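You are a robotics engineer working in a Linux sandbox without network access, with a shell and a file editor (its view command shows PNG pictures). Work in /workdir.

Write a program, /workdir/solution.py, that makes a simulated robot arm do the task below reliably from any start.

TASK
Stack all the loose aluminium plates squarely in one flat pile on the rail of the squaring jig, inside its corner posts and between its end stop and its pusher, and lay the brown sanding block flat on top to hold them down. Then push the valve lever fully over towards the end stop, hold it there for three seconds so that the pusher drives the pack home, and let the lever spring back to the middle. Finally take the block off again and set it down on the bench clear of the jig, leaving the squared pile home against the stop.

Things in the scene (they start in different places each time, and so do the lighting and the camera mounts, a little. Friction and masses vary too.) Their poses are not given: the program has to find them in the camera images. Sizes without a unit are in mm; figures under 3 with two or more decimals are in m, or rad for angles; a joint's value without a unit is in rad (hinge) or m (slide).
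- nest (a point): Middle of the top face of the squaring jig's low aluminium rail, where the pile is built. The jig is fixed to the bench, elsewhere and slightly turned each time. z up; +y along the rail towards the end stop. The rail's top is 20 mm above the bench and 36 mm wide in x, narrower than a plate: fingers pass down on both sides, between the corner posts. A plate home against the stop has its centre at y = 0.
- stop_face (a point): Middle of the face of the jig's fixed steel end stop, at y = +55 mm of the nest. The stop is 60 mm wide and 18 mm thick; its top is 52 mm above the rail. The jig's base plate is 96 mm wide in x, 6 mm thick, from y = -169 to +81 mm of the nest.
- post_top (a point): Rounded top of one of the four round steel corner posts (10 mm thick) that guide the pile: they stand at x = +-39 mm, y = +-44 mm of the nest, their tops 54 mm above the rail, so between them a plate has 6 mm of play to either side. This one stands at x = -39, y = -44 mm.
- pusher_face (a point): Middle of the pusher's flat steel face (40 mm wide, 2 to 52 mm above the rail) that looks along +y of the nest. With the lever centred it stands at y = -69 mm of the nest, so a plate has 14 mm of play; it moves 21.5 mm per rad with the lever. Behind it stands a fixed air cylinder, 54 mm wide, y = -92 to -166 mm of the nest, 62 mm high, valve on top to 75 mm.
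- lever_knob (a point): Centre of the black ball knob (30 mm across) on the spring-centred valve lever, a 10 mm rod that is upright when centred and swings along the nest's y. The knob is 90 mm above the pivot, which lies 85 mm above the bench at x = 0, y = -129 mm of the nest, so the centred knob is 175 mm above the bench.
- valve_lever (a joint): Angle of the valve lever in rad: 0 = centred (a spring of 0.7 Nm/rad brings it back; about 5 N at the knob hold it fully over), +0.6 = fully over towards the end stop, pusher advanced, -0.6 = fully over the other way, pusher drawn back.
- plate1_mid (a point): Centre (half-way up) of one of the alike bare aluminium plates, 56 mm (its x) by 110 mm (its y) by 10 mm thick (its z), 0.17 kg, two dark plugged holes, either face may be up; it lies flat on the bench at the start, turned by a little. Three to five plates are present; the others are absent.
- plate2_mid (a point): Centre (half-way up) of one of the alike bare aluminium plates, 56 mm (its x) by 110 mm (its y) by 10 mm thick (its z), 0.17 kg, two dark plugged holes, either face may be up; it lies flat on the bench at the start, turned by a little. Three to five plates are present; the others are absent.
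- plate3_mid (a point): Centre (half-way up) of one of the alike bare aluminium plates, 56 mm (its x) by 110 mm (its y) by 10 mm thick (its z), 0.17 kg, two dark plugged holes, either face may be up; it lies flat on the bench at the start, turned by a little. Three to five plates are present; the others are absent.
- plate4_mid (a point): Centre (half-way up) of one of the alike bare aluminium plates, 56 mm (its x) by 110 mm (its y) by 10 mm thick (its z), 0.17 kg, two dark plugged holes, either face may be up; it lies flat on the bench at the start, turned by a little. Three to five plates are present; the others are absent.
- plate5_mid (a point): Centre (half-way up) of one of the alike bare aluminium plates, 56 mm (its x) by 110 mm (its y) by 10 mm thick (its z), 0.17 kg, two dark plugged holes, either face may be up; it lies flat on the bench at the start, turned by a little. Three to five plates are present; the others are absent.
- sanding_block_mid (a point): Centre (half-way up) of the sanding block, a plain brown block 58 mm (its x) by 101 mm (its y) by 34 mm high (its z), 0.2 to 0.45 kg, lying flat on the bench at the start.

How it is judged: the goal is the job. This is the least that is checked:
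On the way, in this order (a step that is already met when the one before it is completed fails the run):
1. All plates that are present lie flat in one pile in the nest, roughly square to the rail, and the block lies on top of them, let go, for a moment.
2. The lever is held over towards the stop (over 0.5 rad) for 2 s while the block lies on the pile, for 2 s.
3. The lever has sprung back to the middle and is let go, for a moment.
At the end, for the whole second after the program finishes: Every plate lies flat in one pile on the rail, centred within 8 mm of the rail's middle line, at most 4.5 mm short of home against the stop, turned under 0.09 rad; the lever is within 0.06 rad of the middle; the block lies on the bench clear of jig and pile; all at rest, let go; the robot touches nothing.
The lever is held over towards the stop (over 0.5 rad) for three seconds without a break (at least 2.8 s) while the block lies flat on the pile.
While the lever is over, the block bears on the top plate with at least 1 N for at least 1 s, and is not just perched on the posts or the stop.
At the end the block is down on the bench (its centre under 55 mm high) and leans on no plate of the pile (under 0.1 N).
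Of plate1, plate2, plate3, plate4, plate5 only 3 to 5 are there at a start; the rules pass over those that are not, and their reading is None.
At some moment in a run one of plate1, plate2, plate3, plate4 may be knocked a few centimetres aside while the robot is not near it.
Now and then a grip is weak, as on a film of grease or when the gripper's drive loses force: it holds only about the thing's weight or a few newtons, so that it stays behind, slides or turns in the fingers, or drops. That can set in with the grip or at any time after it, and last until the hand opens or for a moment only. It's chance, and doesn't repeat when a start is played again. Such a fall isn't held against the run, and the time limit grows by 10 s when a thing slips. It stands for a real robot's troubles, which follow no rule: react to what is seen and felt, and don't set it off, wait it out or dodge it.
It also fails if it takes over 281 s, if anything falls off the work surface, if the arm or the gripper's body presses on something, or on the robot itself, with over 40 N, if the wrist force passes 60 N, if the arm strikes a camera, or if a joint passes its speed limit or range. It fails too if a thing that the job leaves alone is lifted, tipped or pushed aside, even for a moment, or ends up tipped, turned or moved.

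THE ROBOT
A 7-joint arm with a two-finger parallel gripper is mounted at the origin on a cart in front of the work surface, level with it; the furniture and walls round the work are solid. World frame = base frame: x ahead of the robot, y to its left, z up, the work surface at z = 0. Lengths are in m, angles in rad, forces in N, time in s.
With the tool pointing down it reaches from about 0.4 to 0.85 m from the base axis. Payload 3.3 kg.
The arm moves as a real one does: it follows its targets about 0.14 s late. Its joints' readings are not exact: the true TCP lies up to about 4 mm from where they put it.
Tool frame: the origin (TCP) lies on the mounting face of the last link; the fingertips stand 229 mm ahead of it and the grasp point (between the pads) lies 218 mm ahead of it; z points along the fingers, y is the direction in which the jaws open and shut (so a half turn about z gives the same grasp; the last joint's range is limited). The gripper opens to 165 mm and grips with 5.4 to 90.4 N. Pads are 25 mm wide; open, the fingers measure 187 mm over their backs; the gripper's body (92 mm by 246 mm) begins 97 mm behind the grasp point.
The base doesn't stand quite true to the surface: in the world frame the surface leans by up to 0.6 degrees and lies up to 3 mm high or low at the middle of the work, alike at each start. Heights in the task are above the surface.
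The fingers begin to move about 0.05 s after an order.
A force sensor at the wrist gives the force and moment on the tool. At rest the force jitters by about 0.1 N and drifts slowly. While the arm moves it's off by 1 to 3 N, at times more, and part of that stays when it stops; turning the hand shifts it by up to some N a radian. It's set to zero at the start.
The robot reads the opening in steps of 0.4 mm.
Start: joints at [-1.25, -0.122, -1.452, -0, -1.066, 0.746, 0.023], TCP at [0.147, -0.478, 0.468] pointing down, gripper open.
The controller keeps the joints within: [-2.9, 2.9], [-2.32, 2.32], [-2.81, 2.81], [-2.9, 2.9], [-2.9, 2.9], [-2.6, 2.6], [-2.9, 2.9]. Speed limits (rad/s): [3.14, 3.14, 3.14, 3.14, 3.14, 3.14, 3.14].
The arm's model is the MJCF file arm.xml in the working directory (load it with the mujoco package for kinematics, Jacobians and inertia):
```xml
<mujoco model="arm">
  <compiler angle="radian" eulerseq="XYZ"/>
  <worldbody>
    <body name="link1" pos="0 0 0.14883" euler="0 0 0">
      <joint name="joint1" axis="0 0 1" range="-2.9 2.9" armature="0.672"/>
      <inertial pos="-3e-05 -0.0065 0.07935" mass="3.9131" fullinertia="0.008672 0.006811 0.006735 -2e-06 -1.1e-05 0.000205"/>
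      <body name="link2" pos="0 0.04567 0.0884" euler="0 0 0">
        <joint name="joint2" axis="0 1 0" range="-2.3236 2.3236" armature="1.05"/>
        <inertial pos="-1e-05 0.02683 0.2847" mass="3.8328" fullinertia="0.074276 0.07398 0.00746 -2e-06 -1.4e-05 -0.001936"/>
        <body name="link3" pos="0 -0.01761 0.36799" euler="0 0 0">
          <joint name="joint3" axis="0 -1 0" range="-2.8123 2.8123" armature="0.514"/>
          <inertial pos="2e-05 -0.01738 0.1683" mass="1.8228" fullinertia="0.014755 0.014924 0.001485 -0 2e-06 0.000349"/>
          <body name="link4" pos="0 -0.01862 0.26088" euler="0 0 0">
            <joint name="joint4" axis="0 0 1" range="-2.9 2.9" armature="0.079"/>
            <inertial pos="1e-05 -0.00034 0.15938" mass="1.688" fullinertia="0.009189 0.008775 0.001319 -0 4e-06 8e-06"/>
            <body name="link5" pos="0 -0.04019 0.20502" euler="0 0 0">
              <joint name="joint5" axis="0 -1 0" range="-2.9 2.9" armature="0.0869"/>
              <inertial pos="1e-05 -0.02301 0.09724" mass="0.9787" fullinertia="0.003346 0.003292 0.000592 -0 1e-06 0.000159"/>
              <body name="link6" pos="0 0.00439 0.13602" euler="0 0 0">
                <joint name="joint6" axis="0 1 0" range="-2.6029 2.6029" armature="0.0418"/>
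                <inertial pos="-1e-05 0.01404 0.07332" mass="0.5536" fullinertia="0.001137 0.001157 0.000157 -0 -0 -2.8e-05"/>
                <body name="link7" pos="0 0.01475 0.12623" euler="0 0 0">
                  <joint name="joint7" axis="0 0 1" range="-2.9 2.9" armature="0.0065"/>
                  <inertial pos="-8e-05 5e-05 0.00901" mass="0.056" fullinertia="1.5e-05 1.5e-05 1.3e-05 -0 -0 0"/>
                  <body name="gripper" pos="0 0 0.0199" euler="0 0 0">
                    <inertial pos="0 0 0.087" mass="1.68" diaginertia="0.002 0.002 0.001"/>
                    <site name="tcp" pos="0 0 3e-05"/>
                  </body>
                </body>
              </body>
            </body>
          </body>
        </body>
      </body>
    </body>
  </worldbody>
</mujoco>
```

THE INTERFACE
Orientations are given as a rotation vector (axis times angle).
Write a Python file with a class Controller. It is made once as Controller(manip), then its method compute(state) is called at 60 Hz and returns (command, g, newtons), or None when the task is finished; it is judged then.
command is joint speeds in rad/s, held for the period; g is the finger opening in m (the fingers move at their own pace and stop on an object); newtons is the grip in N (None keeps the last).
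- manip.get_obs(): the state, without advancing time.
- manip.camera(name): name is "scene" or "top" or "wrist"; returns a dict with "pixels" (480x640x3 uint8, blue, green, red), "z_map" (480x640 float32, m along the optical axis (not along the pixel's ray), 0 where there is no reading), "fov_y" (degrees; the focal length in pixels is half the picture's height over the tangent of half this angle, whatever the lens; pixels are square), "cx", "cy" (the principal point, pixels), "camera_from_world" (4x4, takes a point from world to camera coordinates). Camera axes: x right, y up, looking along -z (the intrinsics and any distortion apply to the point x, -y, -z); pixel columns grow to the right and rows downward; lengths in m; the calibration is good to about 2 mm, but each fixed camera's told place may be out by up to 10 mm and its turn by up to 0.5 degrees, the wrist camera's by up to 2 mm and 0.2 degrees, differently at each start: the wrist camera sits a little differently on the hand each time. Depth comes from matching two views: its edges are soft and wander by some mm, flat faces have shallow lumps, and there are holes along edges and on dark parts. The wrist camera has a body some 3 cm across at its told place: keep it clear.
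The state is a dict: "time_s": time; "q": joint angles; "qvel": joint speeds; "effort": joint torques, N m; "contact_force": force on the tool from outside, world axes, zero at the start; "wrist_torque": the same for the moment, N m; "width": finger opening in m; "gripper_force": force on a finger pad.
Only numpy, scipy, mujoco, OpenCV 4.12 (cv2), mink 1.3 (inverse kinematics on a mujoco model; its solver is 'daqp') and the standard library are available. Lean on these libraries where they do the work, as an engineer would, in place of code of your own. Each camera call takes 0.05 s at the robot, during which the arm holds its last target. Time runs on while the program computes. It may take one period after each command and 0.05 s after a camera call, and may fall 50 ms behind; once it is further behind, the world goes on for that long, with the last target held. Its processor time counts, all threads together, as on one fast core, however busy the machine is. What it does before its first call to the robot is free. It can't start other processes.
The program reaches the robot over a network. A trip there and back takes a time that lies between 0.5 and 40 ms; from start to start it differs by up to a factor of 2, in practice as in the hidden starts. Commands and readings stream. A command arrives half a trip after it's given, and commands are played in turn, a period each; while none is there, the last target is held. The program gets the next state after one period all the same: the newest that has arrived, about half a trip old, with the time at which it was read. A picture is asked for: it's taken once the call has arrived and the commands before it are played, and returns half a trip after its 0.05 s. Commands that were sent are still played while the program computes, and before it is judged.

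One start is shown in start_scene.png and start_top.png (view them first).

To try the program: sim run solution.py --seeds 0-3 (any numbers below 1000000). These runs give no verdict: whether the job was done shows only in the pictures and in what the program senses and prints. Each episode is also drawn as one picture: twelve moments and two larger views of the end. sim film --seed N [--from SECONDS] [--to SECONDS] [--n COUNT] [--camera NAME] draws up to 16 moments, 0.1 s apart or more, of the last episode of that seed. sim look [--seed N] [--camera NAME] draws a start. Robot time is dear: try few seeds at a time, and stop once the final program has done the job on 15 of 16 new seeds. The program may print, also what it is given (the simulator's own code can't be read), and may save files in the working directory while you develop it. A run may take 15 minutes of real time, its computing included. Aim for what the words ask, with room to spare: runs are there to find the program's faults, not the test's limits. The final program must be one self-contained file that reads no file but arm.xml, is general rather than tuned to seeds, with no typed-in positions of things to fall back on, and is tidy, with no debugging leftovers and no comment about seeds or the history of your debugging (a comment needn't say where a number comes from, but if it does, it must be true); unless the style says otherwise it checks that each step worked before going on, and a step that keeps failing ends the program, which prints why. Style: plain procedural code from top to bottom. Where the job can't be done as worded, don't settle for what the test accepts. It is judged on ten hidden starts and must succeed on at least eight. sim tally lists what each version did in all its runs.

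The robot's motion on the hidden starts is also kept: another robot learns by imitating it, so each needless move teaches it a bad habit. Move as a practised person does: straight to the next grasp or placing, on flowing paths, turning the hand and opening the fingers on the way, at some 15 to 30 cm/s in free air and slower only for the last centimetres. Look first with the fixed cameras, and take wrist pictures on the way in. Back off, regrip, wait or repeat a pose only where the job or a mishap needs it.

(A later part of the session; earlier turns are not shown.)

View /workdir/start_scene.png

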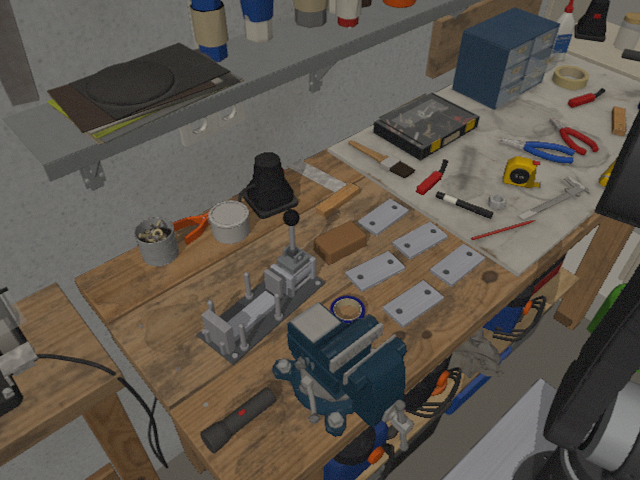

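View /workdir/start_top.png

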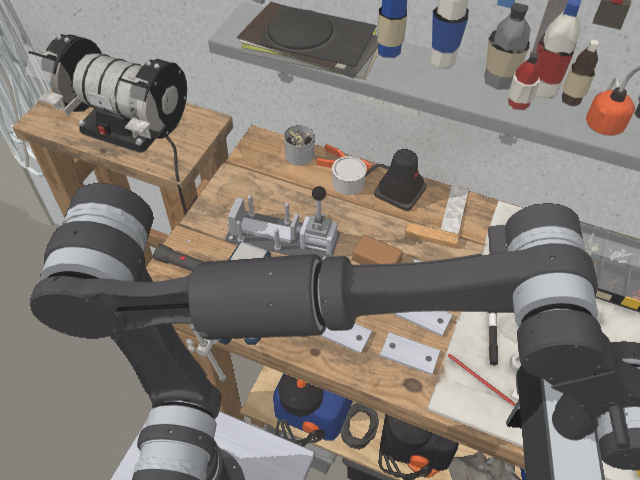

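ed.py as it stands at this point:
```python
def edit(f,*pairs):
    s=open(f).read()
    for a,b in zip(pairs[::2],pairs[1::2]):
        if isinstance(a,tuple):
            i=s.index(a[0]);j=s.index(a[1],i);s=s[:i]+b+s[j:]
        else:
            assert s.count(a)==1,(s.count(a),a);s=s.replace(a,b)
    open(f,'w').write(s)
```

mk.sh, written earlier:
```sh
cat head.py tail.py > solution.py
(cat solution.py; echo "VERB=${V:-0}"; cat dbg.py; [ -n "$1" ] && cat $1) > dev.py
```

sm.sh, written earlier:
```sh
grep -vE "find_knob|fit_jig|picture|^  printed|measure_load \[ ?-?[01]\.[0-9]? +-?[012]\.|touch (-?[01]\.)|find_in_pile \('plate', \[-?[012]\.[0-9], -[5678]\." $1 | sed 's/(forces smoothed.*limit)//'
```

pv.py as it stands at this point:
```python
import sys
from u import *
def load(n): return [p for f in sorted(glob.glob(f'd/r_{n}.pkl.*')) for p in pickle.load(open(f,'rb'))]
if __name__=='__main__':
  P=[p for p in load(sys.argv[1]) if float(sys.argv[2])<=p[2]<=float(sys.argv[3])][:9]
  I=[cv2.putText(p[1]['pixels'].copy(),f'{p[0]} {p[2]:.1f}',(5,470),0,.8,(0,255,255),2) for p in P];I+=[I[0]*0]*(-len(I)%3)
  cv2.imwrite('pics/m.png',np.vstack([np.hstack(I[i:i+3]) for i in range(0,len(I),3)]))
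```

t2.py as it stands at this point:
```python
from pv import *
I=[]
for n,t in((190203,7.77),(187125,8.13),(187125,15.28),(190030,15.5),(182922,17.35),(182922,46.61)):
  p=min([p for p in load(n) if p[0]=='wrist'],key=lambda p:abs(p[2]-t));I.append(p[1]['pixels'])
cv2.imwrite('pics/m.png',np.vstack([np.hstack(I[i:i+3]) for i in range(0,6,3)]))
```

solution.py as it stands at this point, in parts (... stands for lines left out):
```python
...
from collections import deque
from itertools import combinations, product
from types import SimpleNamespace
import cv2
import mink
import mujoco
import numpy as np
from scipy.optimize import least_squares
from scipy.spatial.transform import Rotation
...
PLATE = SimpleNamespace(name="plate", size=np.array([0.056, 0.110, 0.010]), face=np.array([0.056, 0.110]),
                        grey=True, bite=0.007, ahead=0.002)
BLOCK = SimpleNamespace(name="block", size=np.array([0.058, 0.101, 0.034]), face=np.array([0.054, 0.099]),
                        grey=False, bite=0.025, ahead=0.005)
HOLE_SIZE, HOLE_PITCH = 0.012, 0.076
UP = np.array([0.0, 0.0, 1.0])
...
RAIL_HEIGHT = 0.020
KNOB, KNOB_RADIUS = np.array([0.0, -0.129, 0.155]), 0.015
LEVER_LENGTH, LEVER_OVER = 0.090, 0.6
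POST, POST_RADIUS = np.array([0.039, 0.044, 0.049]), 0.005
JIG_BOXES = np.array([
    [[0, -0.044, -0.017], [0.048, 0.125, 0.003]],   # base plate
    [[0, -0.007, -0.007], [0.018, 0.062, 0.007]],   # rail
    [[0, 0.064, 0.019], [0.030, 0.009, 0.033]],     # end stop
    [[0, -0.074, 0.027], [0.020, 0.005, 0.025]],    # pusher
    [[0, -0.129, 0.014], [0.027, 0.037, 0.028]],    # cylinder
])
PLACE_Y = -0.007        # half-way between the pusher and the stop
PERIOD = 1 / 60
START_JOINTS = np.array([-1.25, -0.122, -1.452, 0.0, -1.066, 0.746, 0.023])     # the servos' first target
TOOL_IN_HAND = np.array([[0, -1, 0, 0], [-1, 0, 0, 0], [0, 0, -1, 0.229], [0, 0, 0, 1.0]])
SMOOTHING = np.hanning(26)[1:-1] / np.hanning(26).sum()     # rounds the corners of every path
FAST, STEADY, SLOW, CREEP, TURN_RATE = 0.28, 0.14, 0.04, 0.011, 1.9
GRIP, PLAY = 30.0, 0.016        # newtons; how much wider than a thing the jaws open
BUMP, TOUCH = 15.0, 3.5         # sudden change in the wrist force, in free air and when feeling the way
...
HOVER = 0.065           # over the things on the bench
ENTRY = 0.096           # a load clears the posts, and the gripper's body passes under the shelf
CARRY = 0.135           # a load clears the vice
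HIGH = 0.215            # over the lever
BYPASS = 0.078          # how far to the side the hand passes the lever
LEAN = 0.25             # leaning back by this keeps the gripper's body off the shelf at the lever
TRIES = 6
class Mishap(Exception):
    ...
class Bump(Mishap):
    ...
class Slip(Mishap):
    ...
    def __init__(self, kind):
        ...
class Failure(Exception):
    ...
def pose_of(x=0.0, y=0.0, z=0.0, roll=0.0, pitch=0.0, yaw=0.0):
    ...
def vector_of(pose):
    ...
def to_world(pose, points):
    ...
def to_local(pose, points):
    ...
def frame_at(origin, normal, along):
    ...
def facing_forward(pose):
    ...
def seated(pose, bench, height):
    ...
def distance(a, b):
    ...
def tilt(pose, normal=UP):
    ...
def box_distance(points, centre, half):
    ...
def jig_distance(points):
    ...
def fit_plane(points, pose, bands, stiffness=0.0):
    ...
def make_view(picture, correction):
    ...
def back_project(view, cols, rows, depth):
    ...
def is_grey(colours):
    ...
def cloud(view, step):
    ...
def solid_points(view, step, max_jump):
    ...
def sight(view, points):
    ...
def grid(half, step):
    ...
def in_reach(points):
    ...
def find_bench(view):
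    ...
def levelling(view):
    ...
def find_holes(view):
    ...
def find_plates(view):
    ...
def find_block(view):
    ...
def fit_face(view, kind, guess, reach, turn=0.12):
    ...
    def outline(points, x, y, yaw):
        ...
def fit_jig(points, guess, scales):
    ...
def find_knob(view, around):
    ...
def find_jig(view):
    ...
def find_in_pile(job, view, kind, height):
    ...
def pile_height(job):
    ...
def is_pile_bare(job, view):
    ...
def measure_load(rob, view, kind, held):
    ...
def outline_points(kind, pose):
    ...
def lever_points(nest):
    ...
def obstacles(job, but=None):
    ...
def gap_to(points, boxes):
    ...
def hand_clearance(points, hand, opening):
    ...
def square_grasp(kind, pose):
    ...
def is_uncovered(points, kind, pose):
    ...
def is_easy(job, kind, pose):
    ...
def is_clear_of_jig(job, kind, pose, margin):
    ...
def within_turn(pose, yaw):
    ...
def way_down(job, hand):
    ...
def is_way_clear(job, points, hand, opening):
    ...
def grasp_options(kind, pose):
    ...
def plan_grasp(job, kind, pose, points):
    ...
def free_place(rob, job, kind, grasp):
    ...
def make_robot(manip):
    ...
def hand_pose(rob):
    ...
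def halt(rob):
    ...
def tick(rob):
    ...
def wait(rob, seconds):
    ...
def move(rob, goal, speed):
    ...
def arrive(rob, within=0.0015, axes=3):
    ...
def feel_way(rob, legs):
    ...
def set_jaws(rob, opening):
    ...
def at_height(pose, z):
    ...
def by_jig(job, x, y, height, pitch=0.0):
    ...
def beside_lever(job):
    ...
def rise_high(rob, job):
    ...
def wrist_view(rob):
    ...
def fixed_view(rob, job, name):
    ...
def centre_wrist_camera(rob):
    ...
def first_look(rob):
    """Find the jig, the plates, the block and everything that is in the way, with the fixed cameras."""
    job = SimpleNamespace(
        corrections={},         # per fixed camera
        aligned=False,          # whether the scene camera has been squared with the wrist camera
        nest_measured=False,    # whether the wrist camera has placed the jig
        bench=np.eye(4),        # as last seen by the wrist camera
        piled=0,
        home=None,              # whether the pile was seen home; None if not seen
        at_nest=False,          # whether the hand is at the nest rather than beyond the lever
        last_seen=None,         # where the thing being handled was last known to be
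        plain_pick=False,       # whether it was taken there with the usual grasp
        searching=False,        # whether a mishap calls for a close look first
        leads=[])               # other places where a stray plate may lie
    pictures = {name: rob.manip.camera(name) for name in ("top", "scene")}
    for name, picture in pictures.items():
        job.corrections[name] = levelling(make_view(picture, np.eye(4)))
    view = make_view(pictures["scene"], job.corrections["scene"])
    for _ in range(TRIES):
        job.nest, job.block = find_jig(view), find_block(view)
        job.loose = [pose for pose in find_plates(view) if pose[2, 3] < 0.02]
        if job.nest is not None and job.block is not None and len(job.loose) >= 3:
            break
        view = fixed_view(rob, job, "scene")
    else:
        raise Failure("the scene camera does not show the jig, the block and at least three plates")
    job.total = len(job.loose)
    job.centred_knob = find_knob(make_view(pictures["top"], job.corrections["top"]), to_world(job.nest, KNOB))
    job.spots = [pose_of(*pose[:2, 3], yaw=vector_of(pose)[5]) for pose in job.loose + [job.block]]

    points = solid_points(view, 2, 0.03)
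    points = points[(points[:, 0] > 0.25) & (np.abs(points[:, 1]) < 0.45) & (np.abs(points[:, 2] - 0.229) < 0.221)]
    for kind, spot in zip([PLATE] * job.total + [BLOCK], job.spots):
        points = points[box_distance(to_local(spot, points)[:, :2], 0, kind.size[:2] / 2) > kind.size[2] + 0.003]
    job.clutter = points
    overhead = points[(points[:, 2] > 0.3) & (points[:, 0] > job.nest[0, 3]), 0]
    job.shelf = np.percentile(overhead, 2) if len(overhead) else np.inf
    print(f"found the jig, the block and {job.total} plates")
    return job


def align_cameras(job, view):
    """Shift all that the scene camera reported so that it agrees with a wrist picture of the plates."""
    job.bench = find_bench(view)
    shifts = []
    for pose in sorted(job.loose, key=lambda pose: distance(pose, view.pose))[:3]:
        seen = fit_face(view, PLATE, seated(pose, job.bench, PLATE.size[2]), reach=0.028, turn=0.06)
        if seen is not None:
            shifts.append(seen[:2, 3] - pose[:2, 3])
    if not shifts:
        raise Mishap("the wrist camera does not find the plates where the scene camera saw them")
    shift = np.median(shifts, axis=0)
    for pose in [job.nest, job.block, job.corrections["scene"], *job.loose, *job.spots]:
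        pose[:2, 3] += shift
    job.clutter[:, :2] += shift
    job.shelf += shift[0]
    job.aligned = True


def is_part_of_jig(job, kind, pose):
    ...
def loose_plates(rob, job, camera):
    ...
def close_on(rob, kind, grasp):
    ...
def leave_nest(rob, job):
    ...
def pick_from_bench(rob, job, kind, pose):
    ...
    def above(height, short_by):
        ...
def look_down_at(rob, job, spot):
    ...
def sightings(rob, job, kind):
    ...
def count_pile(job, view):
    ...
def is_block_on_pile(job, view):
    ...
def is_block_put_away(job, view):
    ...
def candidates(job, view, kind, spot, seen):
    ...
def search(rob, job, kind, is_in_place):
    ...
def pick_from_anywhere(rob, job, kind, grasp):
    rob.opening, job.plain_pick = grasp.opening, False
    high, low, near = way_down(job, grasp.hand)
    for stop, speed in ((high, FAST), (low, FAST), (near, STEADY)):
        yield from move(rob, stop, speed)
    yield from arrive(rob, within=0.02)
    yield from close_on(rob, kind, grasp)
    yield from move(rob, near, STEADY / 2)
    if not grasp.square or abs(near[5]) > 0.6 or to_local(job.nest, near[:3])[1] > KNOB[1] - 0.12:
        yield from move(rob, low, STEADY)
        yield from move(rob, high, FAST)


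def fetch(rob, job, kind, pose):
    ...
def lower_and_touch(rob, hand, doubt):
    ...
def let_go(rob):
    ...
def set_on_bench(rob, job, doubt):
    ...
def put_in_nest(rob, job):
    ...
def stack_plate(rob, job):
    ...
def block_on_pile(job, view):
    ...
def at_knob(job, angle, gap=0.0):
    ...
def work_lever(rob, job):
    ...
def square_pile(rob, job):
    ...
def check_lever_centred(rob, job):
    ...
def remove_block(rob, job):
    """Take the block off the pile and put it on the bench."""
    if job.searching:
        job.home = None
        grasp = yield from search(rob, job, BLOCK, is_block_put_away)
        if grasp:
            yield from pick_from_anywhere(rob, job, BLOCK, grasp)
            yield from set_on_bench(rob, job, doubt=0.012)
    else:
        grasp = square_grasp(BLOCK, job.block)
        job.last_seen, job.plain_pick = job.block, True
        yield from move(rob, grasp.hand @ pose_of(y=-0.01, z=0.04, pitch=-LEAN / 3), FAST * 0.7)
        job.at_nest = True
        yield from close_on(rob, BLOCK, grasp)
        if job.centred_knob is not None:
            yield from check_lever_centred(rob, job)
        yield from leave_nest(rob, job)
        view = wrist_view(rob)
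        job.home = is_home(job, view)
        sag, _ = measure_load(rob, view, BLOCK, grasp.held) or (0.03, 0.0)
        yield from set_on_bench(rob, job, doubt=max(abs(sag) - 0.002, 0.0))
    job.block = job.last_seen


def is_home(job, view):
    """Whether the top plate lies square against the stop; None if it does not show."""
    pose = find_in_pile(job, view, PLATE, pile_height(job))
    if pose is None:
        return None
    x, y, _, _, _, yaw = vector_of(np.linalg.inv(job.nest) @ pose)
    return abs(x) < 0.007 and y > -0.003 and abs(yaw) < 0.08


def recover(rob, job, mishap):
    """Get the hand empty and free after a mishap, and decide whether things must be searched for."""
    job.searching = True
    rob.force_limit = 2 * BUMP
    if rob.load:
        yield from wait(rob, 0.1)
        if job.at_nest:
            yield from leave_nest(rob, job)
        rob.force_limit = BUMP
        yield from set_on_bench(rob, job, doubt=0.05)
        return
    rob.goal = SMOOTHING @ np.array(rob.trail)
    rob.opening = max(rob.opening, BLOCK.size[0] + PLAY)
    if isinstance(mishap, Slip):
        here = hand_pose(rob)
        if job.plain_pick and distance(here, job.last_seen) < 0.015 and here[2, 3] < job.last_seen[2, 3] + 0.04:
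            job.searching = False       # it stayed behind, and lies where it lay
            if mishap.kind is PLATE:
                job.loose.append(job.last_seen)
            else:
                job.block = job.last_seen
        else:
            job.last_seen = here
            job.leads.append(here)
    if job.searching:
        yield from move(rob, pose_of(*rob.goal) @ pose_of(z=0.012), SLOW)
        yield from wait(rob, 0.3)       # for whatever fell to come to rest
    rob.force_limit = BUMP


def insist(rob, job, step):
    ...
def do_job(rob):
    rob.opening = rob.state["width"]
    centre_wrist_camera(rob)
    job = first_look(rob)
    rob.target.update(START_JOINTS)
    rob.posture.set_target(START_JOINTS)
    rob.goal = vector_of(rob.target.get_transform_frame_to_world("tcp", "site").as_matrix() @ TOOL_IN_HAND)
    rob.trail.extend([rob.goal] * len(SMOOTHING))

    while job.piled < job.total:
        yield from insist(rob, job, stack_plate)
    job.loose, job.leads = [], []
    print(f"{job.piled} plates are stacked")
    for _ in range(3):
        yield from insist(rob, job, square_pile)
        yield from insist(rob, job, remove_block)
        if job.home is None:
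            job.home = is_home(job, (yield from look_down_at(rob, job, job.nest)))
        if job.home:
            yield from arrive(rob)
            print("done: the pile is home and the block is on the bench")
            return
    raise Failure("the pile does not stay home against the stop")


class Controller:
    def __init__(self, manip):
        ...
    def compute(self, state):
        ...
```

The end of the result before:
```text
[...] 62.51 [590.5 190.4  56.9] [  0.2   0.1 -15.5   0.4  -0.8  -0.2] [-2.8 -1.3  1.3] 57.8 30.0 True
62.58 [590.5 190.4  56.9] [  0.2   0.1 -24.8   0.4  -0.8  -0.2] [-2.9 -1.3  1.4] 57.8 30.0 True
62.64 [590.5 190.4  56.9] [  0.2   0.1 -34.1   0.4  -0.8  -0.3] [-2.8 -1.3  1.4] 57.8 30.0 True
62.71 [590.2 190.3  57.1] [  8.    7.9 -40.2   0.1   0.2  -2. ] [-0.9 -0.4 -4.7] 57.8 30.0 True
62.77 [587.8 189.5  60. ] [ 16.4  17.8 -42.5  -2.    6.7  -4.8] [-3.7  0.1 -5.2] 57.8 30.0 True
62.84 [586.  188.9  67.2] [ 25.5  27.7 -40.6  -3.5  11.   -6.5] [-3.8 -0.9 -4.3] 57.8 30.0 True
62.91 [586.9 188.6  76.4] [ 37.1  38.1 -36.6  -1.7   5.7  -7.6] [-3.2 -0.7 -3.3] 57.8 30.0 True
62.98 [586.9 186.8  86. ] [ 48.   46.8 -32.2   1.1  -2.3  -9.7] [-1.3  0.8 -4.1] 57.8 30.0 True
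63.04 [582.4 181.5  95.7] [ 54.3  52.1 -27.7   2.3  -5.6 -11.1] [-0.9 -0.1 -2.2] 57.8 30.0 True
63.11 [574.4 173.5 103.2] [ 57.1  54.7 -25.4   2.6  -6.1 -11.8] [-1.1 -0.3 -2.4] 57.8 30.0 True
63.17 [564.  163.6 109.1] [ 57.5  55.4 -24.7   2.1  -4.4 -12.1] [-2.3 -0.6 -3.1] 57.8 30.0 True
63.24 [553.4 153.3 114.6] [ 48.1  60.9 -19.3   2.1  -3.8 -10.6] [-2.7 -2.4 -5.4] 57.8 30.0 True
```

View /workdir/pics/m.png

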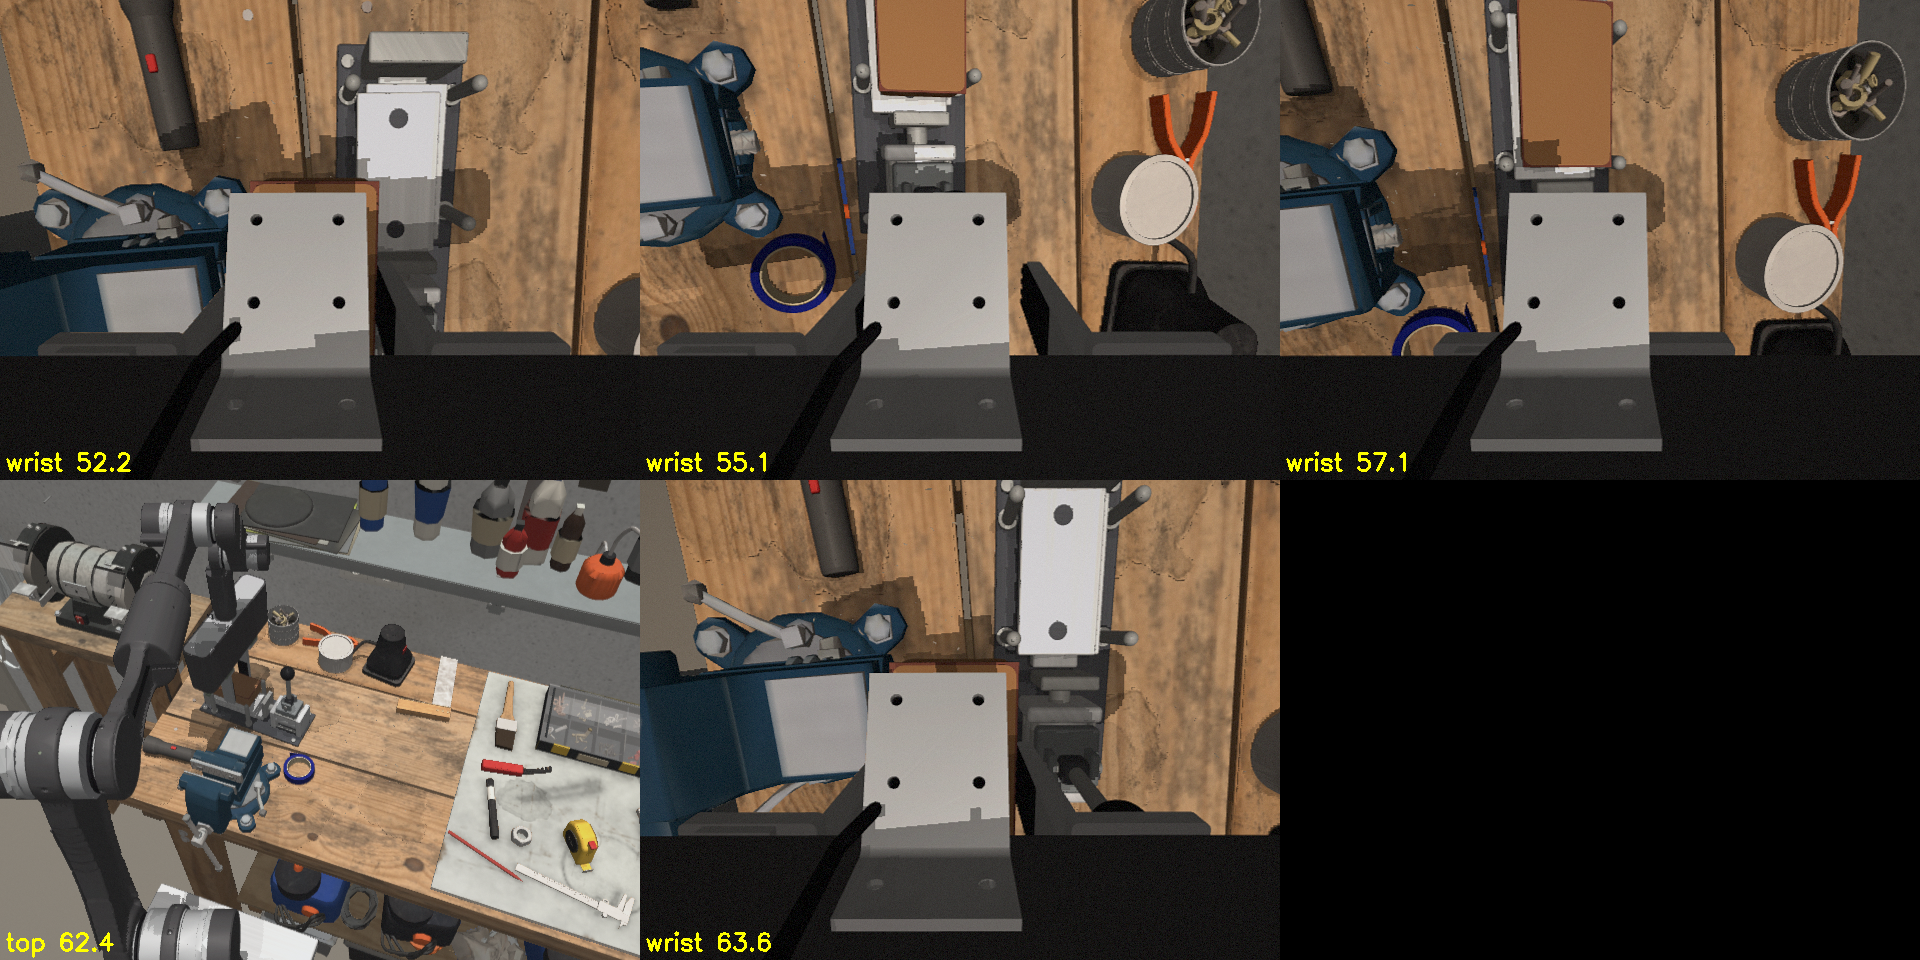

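```bash
cd /workdir; cat > t2.py <<'E'
from pv import *
P=[p for p in load(190030) if p[0]!='wrist' and p[2]>20]
I=[cv2.putText(cv2.resize(p[1]['pixels'][(250 if p[0]=='scene' else 170):,(160 if p[0]=='scene' else 200):][:120,:160],None,fx=3,fy=3),f'{p[2]:.1f}',(5,30),0,1,(0,255,255),2) for p in P][:8];I+=[I[0]*0]*(8-len(I))
cv2.imwrite('pics/m.png',np.vstack([np.hstack(I[:4]),np.hstack(I[4:])]))
E
python t2.py; sim film --seed 7 --from 24.5 --to 35 --n 16 --camera top
```

View /workdir/pics/m.png

```text
picture: /workdir/pics/part_2_7.png
```

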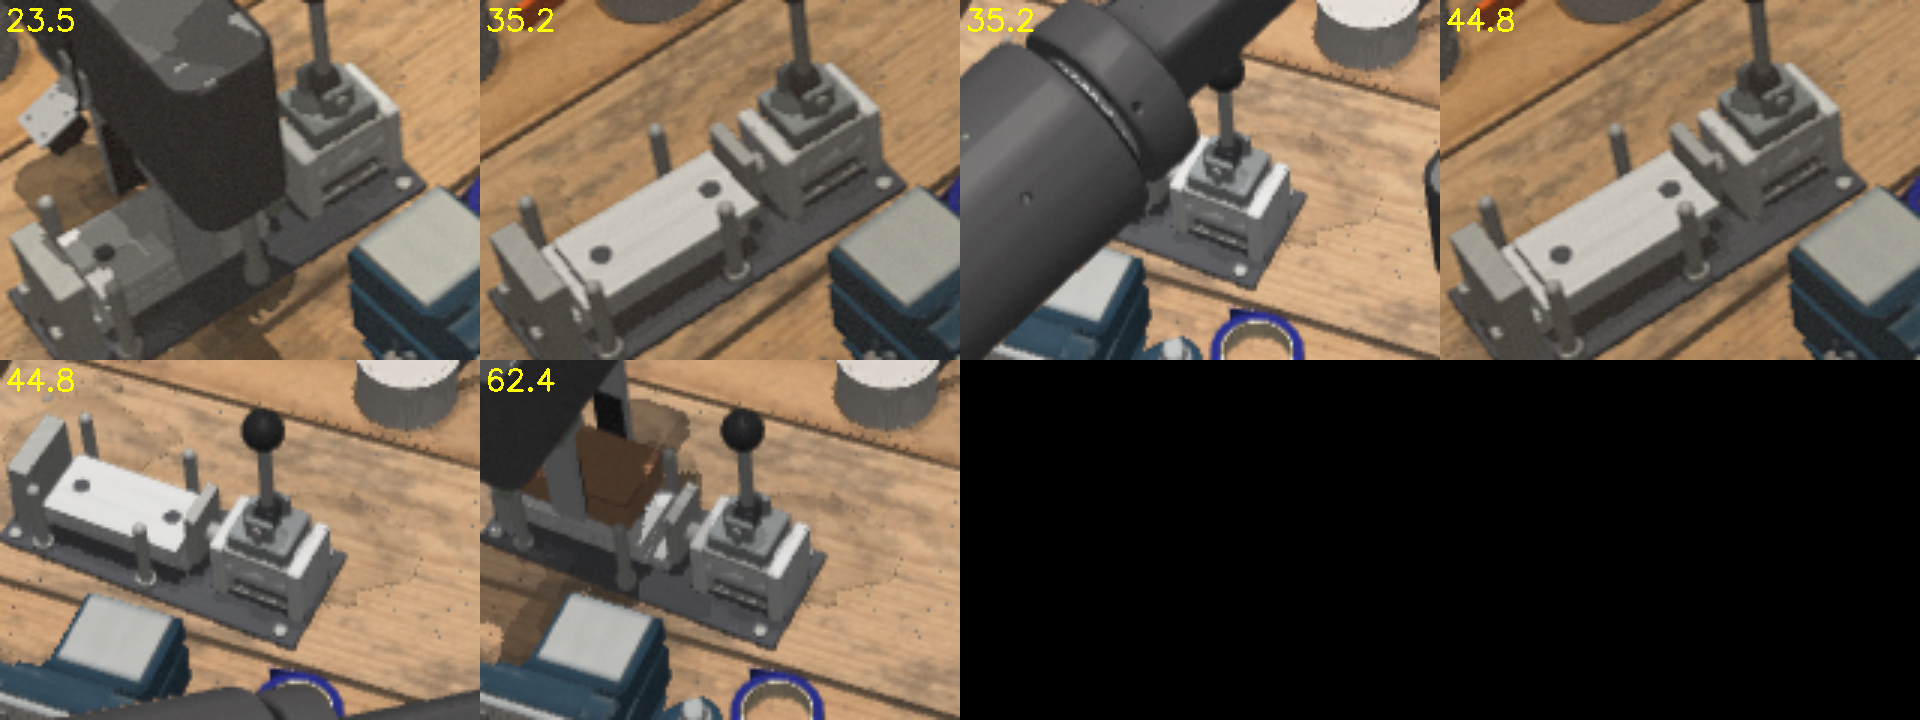

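```bash
cd /workdir; rm d/r_*; python - <<'E'
from ed import edit
edit('tail.py',
'abs(x) < 0.007 and y > -0.003','abs(x) < 0.008 and y > -0.003',
'''    job.total = len(job.loose)
''','''    job.total, job.scene_nest = len(job.loose), job.nest.copy()
''',
'[job.nest, job.block, job.corrections','[job.nest, job.scene_nest, job.block, job.corrections',
'''def recover''','''def looks_undisturbed(rob, job):
    """Whether the scene camera, from afar, still shows the top plate about home."""
    for pose in find_plates(fixed_view(rob, job, "scene")):
        _, y, _, _, _, yaw = vector_of(np.linalg.inv(job.scene_nest) @ pose)
        if distance(pose, job.scene_nest) < 0.02:
            return y > -0.0045 and abs(yaw) < 0.08
    return False


def recover''',
('        if job.home is None:','            print("done'),'''        yield from arrive(rob, within=0.02)
        if not (job.home and looks_undisturbed(rob, job)):
            job.searching = True
            job.home = is_home(job, (yield from look_down_at(rob, job, job.nest)))
        if job.home:
            yield from arrive(rob)
''',
'''            job.searching = True
            job.home = is_home''','''            job.home = is_home''')
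edit('dbg.py','if VERB:','''_lu = looks_undisturbed
def looks_undisturbed(rob, job):
    r = _lu(rob, job); print('SCENE', r, [_v(np.linalg.inv(job.scene_nest) @ p) for p in find_plates(make_view(_C.mm.pics[-1][1], job.corrections['scene']))]); return r
if VERB:''')
E
sh mk.sh; sim run dev.py --seeds 7 > o.txt;  sim run dev.py --seeds 17-23 >> o.txt; sh sm.sh o.txt | grep -v "'block', \["
```

```text
seed 7: ran (45.97 s, 0.27 s of it while the program computed)
  peaks : {'wrist_N': 10.46, 'joint_speed': 0.49}
    found the jig, the block and 3 plates
    3 plates are stacked
      [30.12] measure_load [2.4 0.7] (0ms)
      [41.43] find_in_pile ('plate', [-2.5, 1.2, 29.9, 0.1, -0.4, -0.4]) (16ms)
    SCENE True [[-4.5, -1.1, 30.7, 16.9, 71.9, -6.9]]
    done: the pile is home and the block is on the bench
    log /workdir/d/r_190030.pkl
1 run
seed 17: ran (62.69 s, 0.41 s of it while the program computed)
  peaks : {'wrist_N': 12.87, 'joint_speed': 0.48}
    found the jig, the block and 5 plates
    11.9 s: the plate slipped out of the fingers
    5 plates are stacked
    43.0 s: the block slipped out of the fingers
      [47.10] measure_load [4.1 1. ] (0ms)
      [58.03] find_in_pile ('plate', [-6.3, 0.9, 50.0, -1.1, -0.8, -3.3]) (16ms)
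      [58.03] measure_load [ 8.4 -0.7] (0ms)
    SCENE True [[-7.9, -0.9, 49.9, -13.3, 41.4, -32.8]]
    done: the pile is home and the block is on the bench
    log /workdir/d/r_175024.pkl
seed 18: ran (56.7 s, 0.53 s of it while the program computed)
  peaks : {'wrist_N': 10.12, 'joint_speed': 0.49}
    found the jig, the block and 4 plates
    12.1 s: the plate slipped out of the fingers
      [27.99] find_in_pile ('plate', None) (0ms)
      [27.99] plan_grasp ([509.0, -249.7, 9.4, 3.5, 15.1, 44.0], ([0.0, 2.0, 7.0, -0.0, 0.0, 0.0], np.float64(0.07200000000000001), True)) (16ms)
    4 plates are stacked
      [52.31] find_in_pile ('plate', [-0.0, 0.8, 39.9, 0.7, -1.3, 1.7]) (12ms)
    SCENE True [[-0.2, -0.9, 39.9, 24.0, 32.8, -11.7]]
    done: the pile is home and the block is on the bench
    log /workdir/d/r_185914.pkl
seed 19: ran (45.08 s, 0.37 s of it while the program computed)
  peaks : {'wrist_N': 10.61, 'joint_speed': 0.48}
    found the jig, the block and 3 plates
    3 plates are stacked
      [29.37] measure_load [ 2.  -0.3] (0ms)
      [40.73] find_in_pile ('plate', [-0.4, 1.3, 30.2, 1.5, -2.9, -0.3]) (12ms)
    SCENE True [[-1.0, -1.1, 29.2, 27.7, 74.2, 0.5]]
    done: the pile is home and the block is on the bench
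    log /workdir/d/r_185026.pkl
seed 20: ran (43.63 s, 0.32 s of it while the program computed)
  peaks : {'wrist_N': 11.74, 'joint_speed': 0.44}
    found the jig, the block and 3 plates
    3 plates are stacked
      [27.95] measure_load [2.5 0.6] (0ms)
      [39.30] find_in_pile ('plate', [-1.2, 0.9, 30.0, -1.7, -3.6, 7.2]) (16ms)
    SCENE True [[-3.4, -0.4, 30.8, 2.0, 53.2, -25.8]]
    done: the pile is home and the block is on the bench
    log /workdir/d/r_196654.pkl
seed 21: ran (51.5 s, 0.31 s of it while the program computed)
  peaks : {'wrist_N': 12.11, 'joint_speed': 0.49}
    found the jig, the block and 4 plates
    4 plates are stacked
      [35.95] measure_load [4.2 0.3] (0ms)
      [47.13] find_in_pile ('plate', [-1.0, 0.1, 40.1, 0.0, -0.8, 0.9]) (12ms)
      [47.13] measure_load [2.4 1.1] (4ms)
    SCENE True [[-1.6, -0.5, 40.5, 6.8, 28.4, -4.0]]
    done: the pile is home and the block is on the bench
    log /workdir/d/r_218805.pkl
seed 22: ran (44.68 s, 0.23 s of it while the program computed)
  peaks : {'wrist_N': 12.08, 'joint_speed': 0.44}
    found the jig, the block and 3 plates
    3 plates are stacked
      [28.93] measure_load [ 2.1 -0.3] (0ms)
      [40.38] find_in_pile ('plate', [-1.2, 1.1, 30.0, 0.9, -2.9, -1.8]) (12ms)
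    SCENE True [[-1.6, -2.0, 29.4, 18.9, -12.3, 10.0]]
    done: the pile is home and the block is on the bench
    log /workdir/d/r_212360.pkl
seed 23: ran (56.31 s, 0.26 s of it while the program computed)
  peaks : {'wrist_N': 10.55, 'joint_speed': 0.49}
    found the jig, the block and 4 plates
    12.0 s: the plate slipped out of the fingers
    14.1 s: the plate slipped out of the fingers
    4 plates are stacked
      [40.75] measure_load [2.  0.1] (4ms)
      [51.83] find_in_pile ('plate', [-1.7, 0.5, 40.0, 0.1, -0.2, -12.6]) (16ms)
    SCENE True [[-3.0, -1.4, 39.8, 11.9, 14.8, -28.1]]
    done: the pile is home and the block is on the bench
    log /workdir/d/r_217542.pkl
7 run
```

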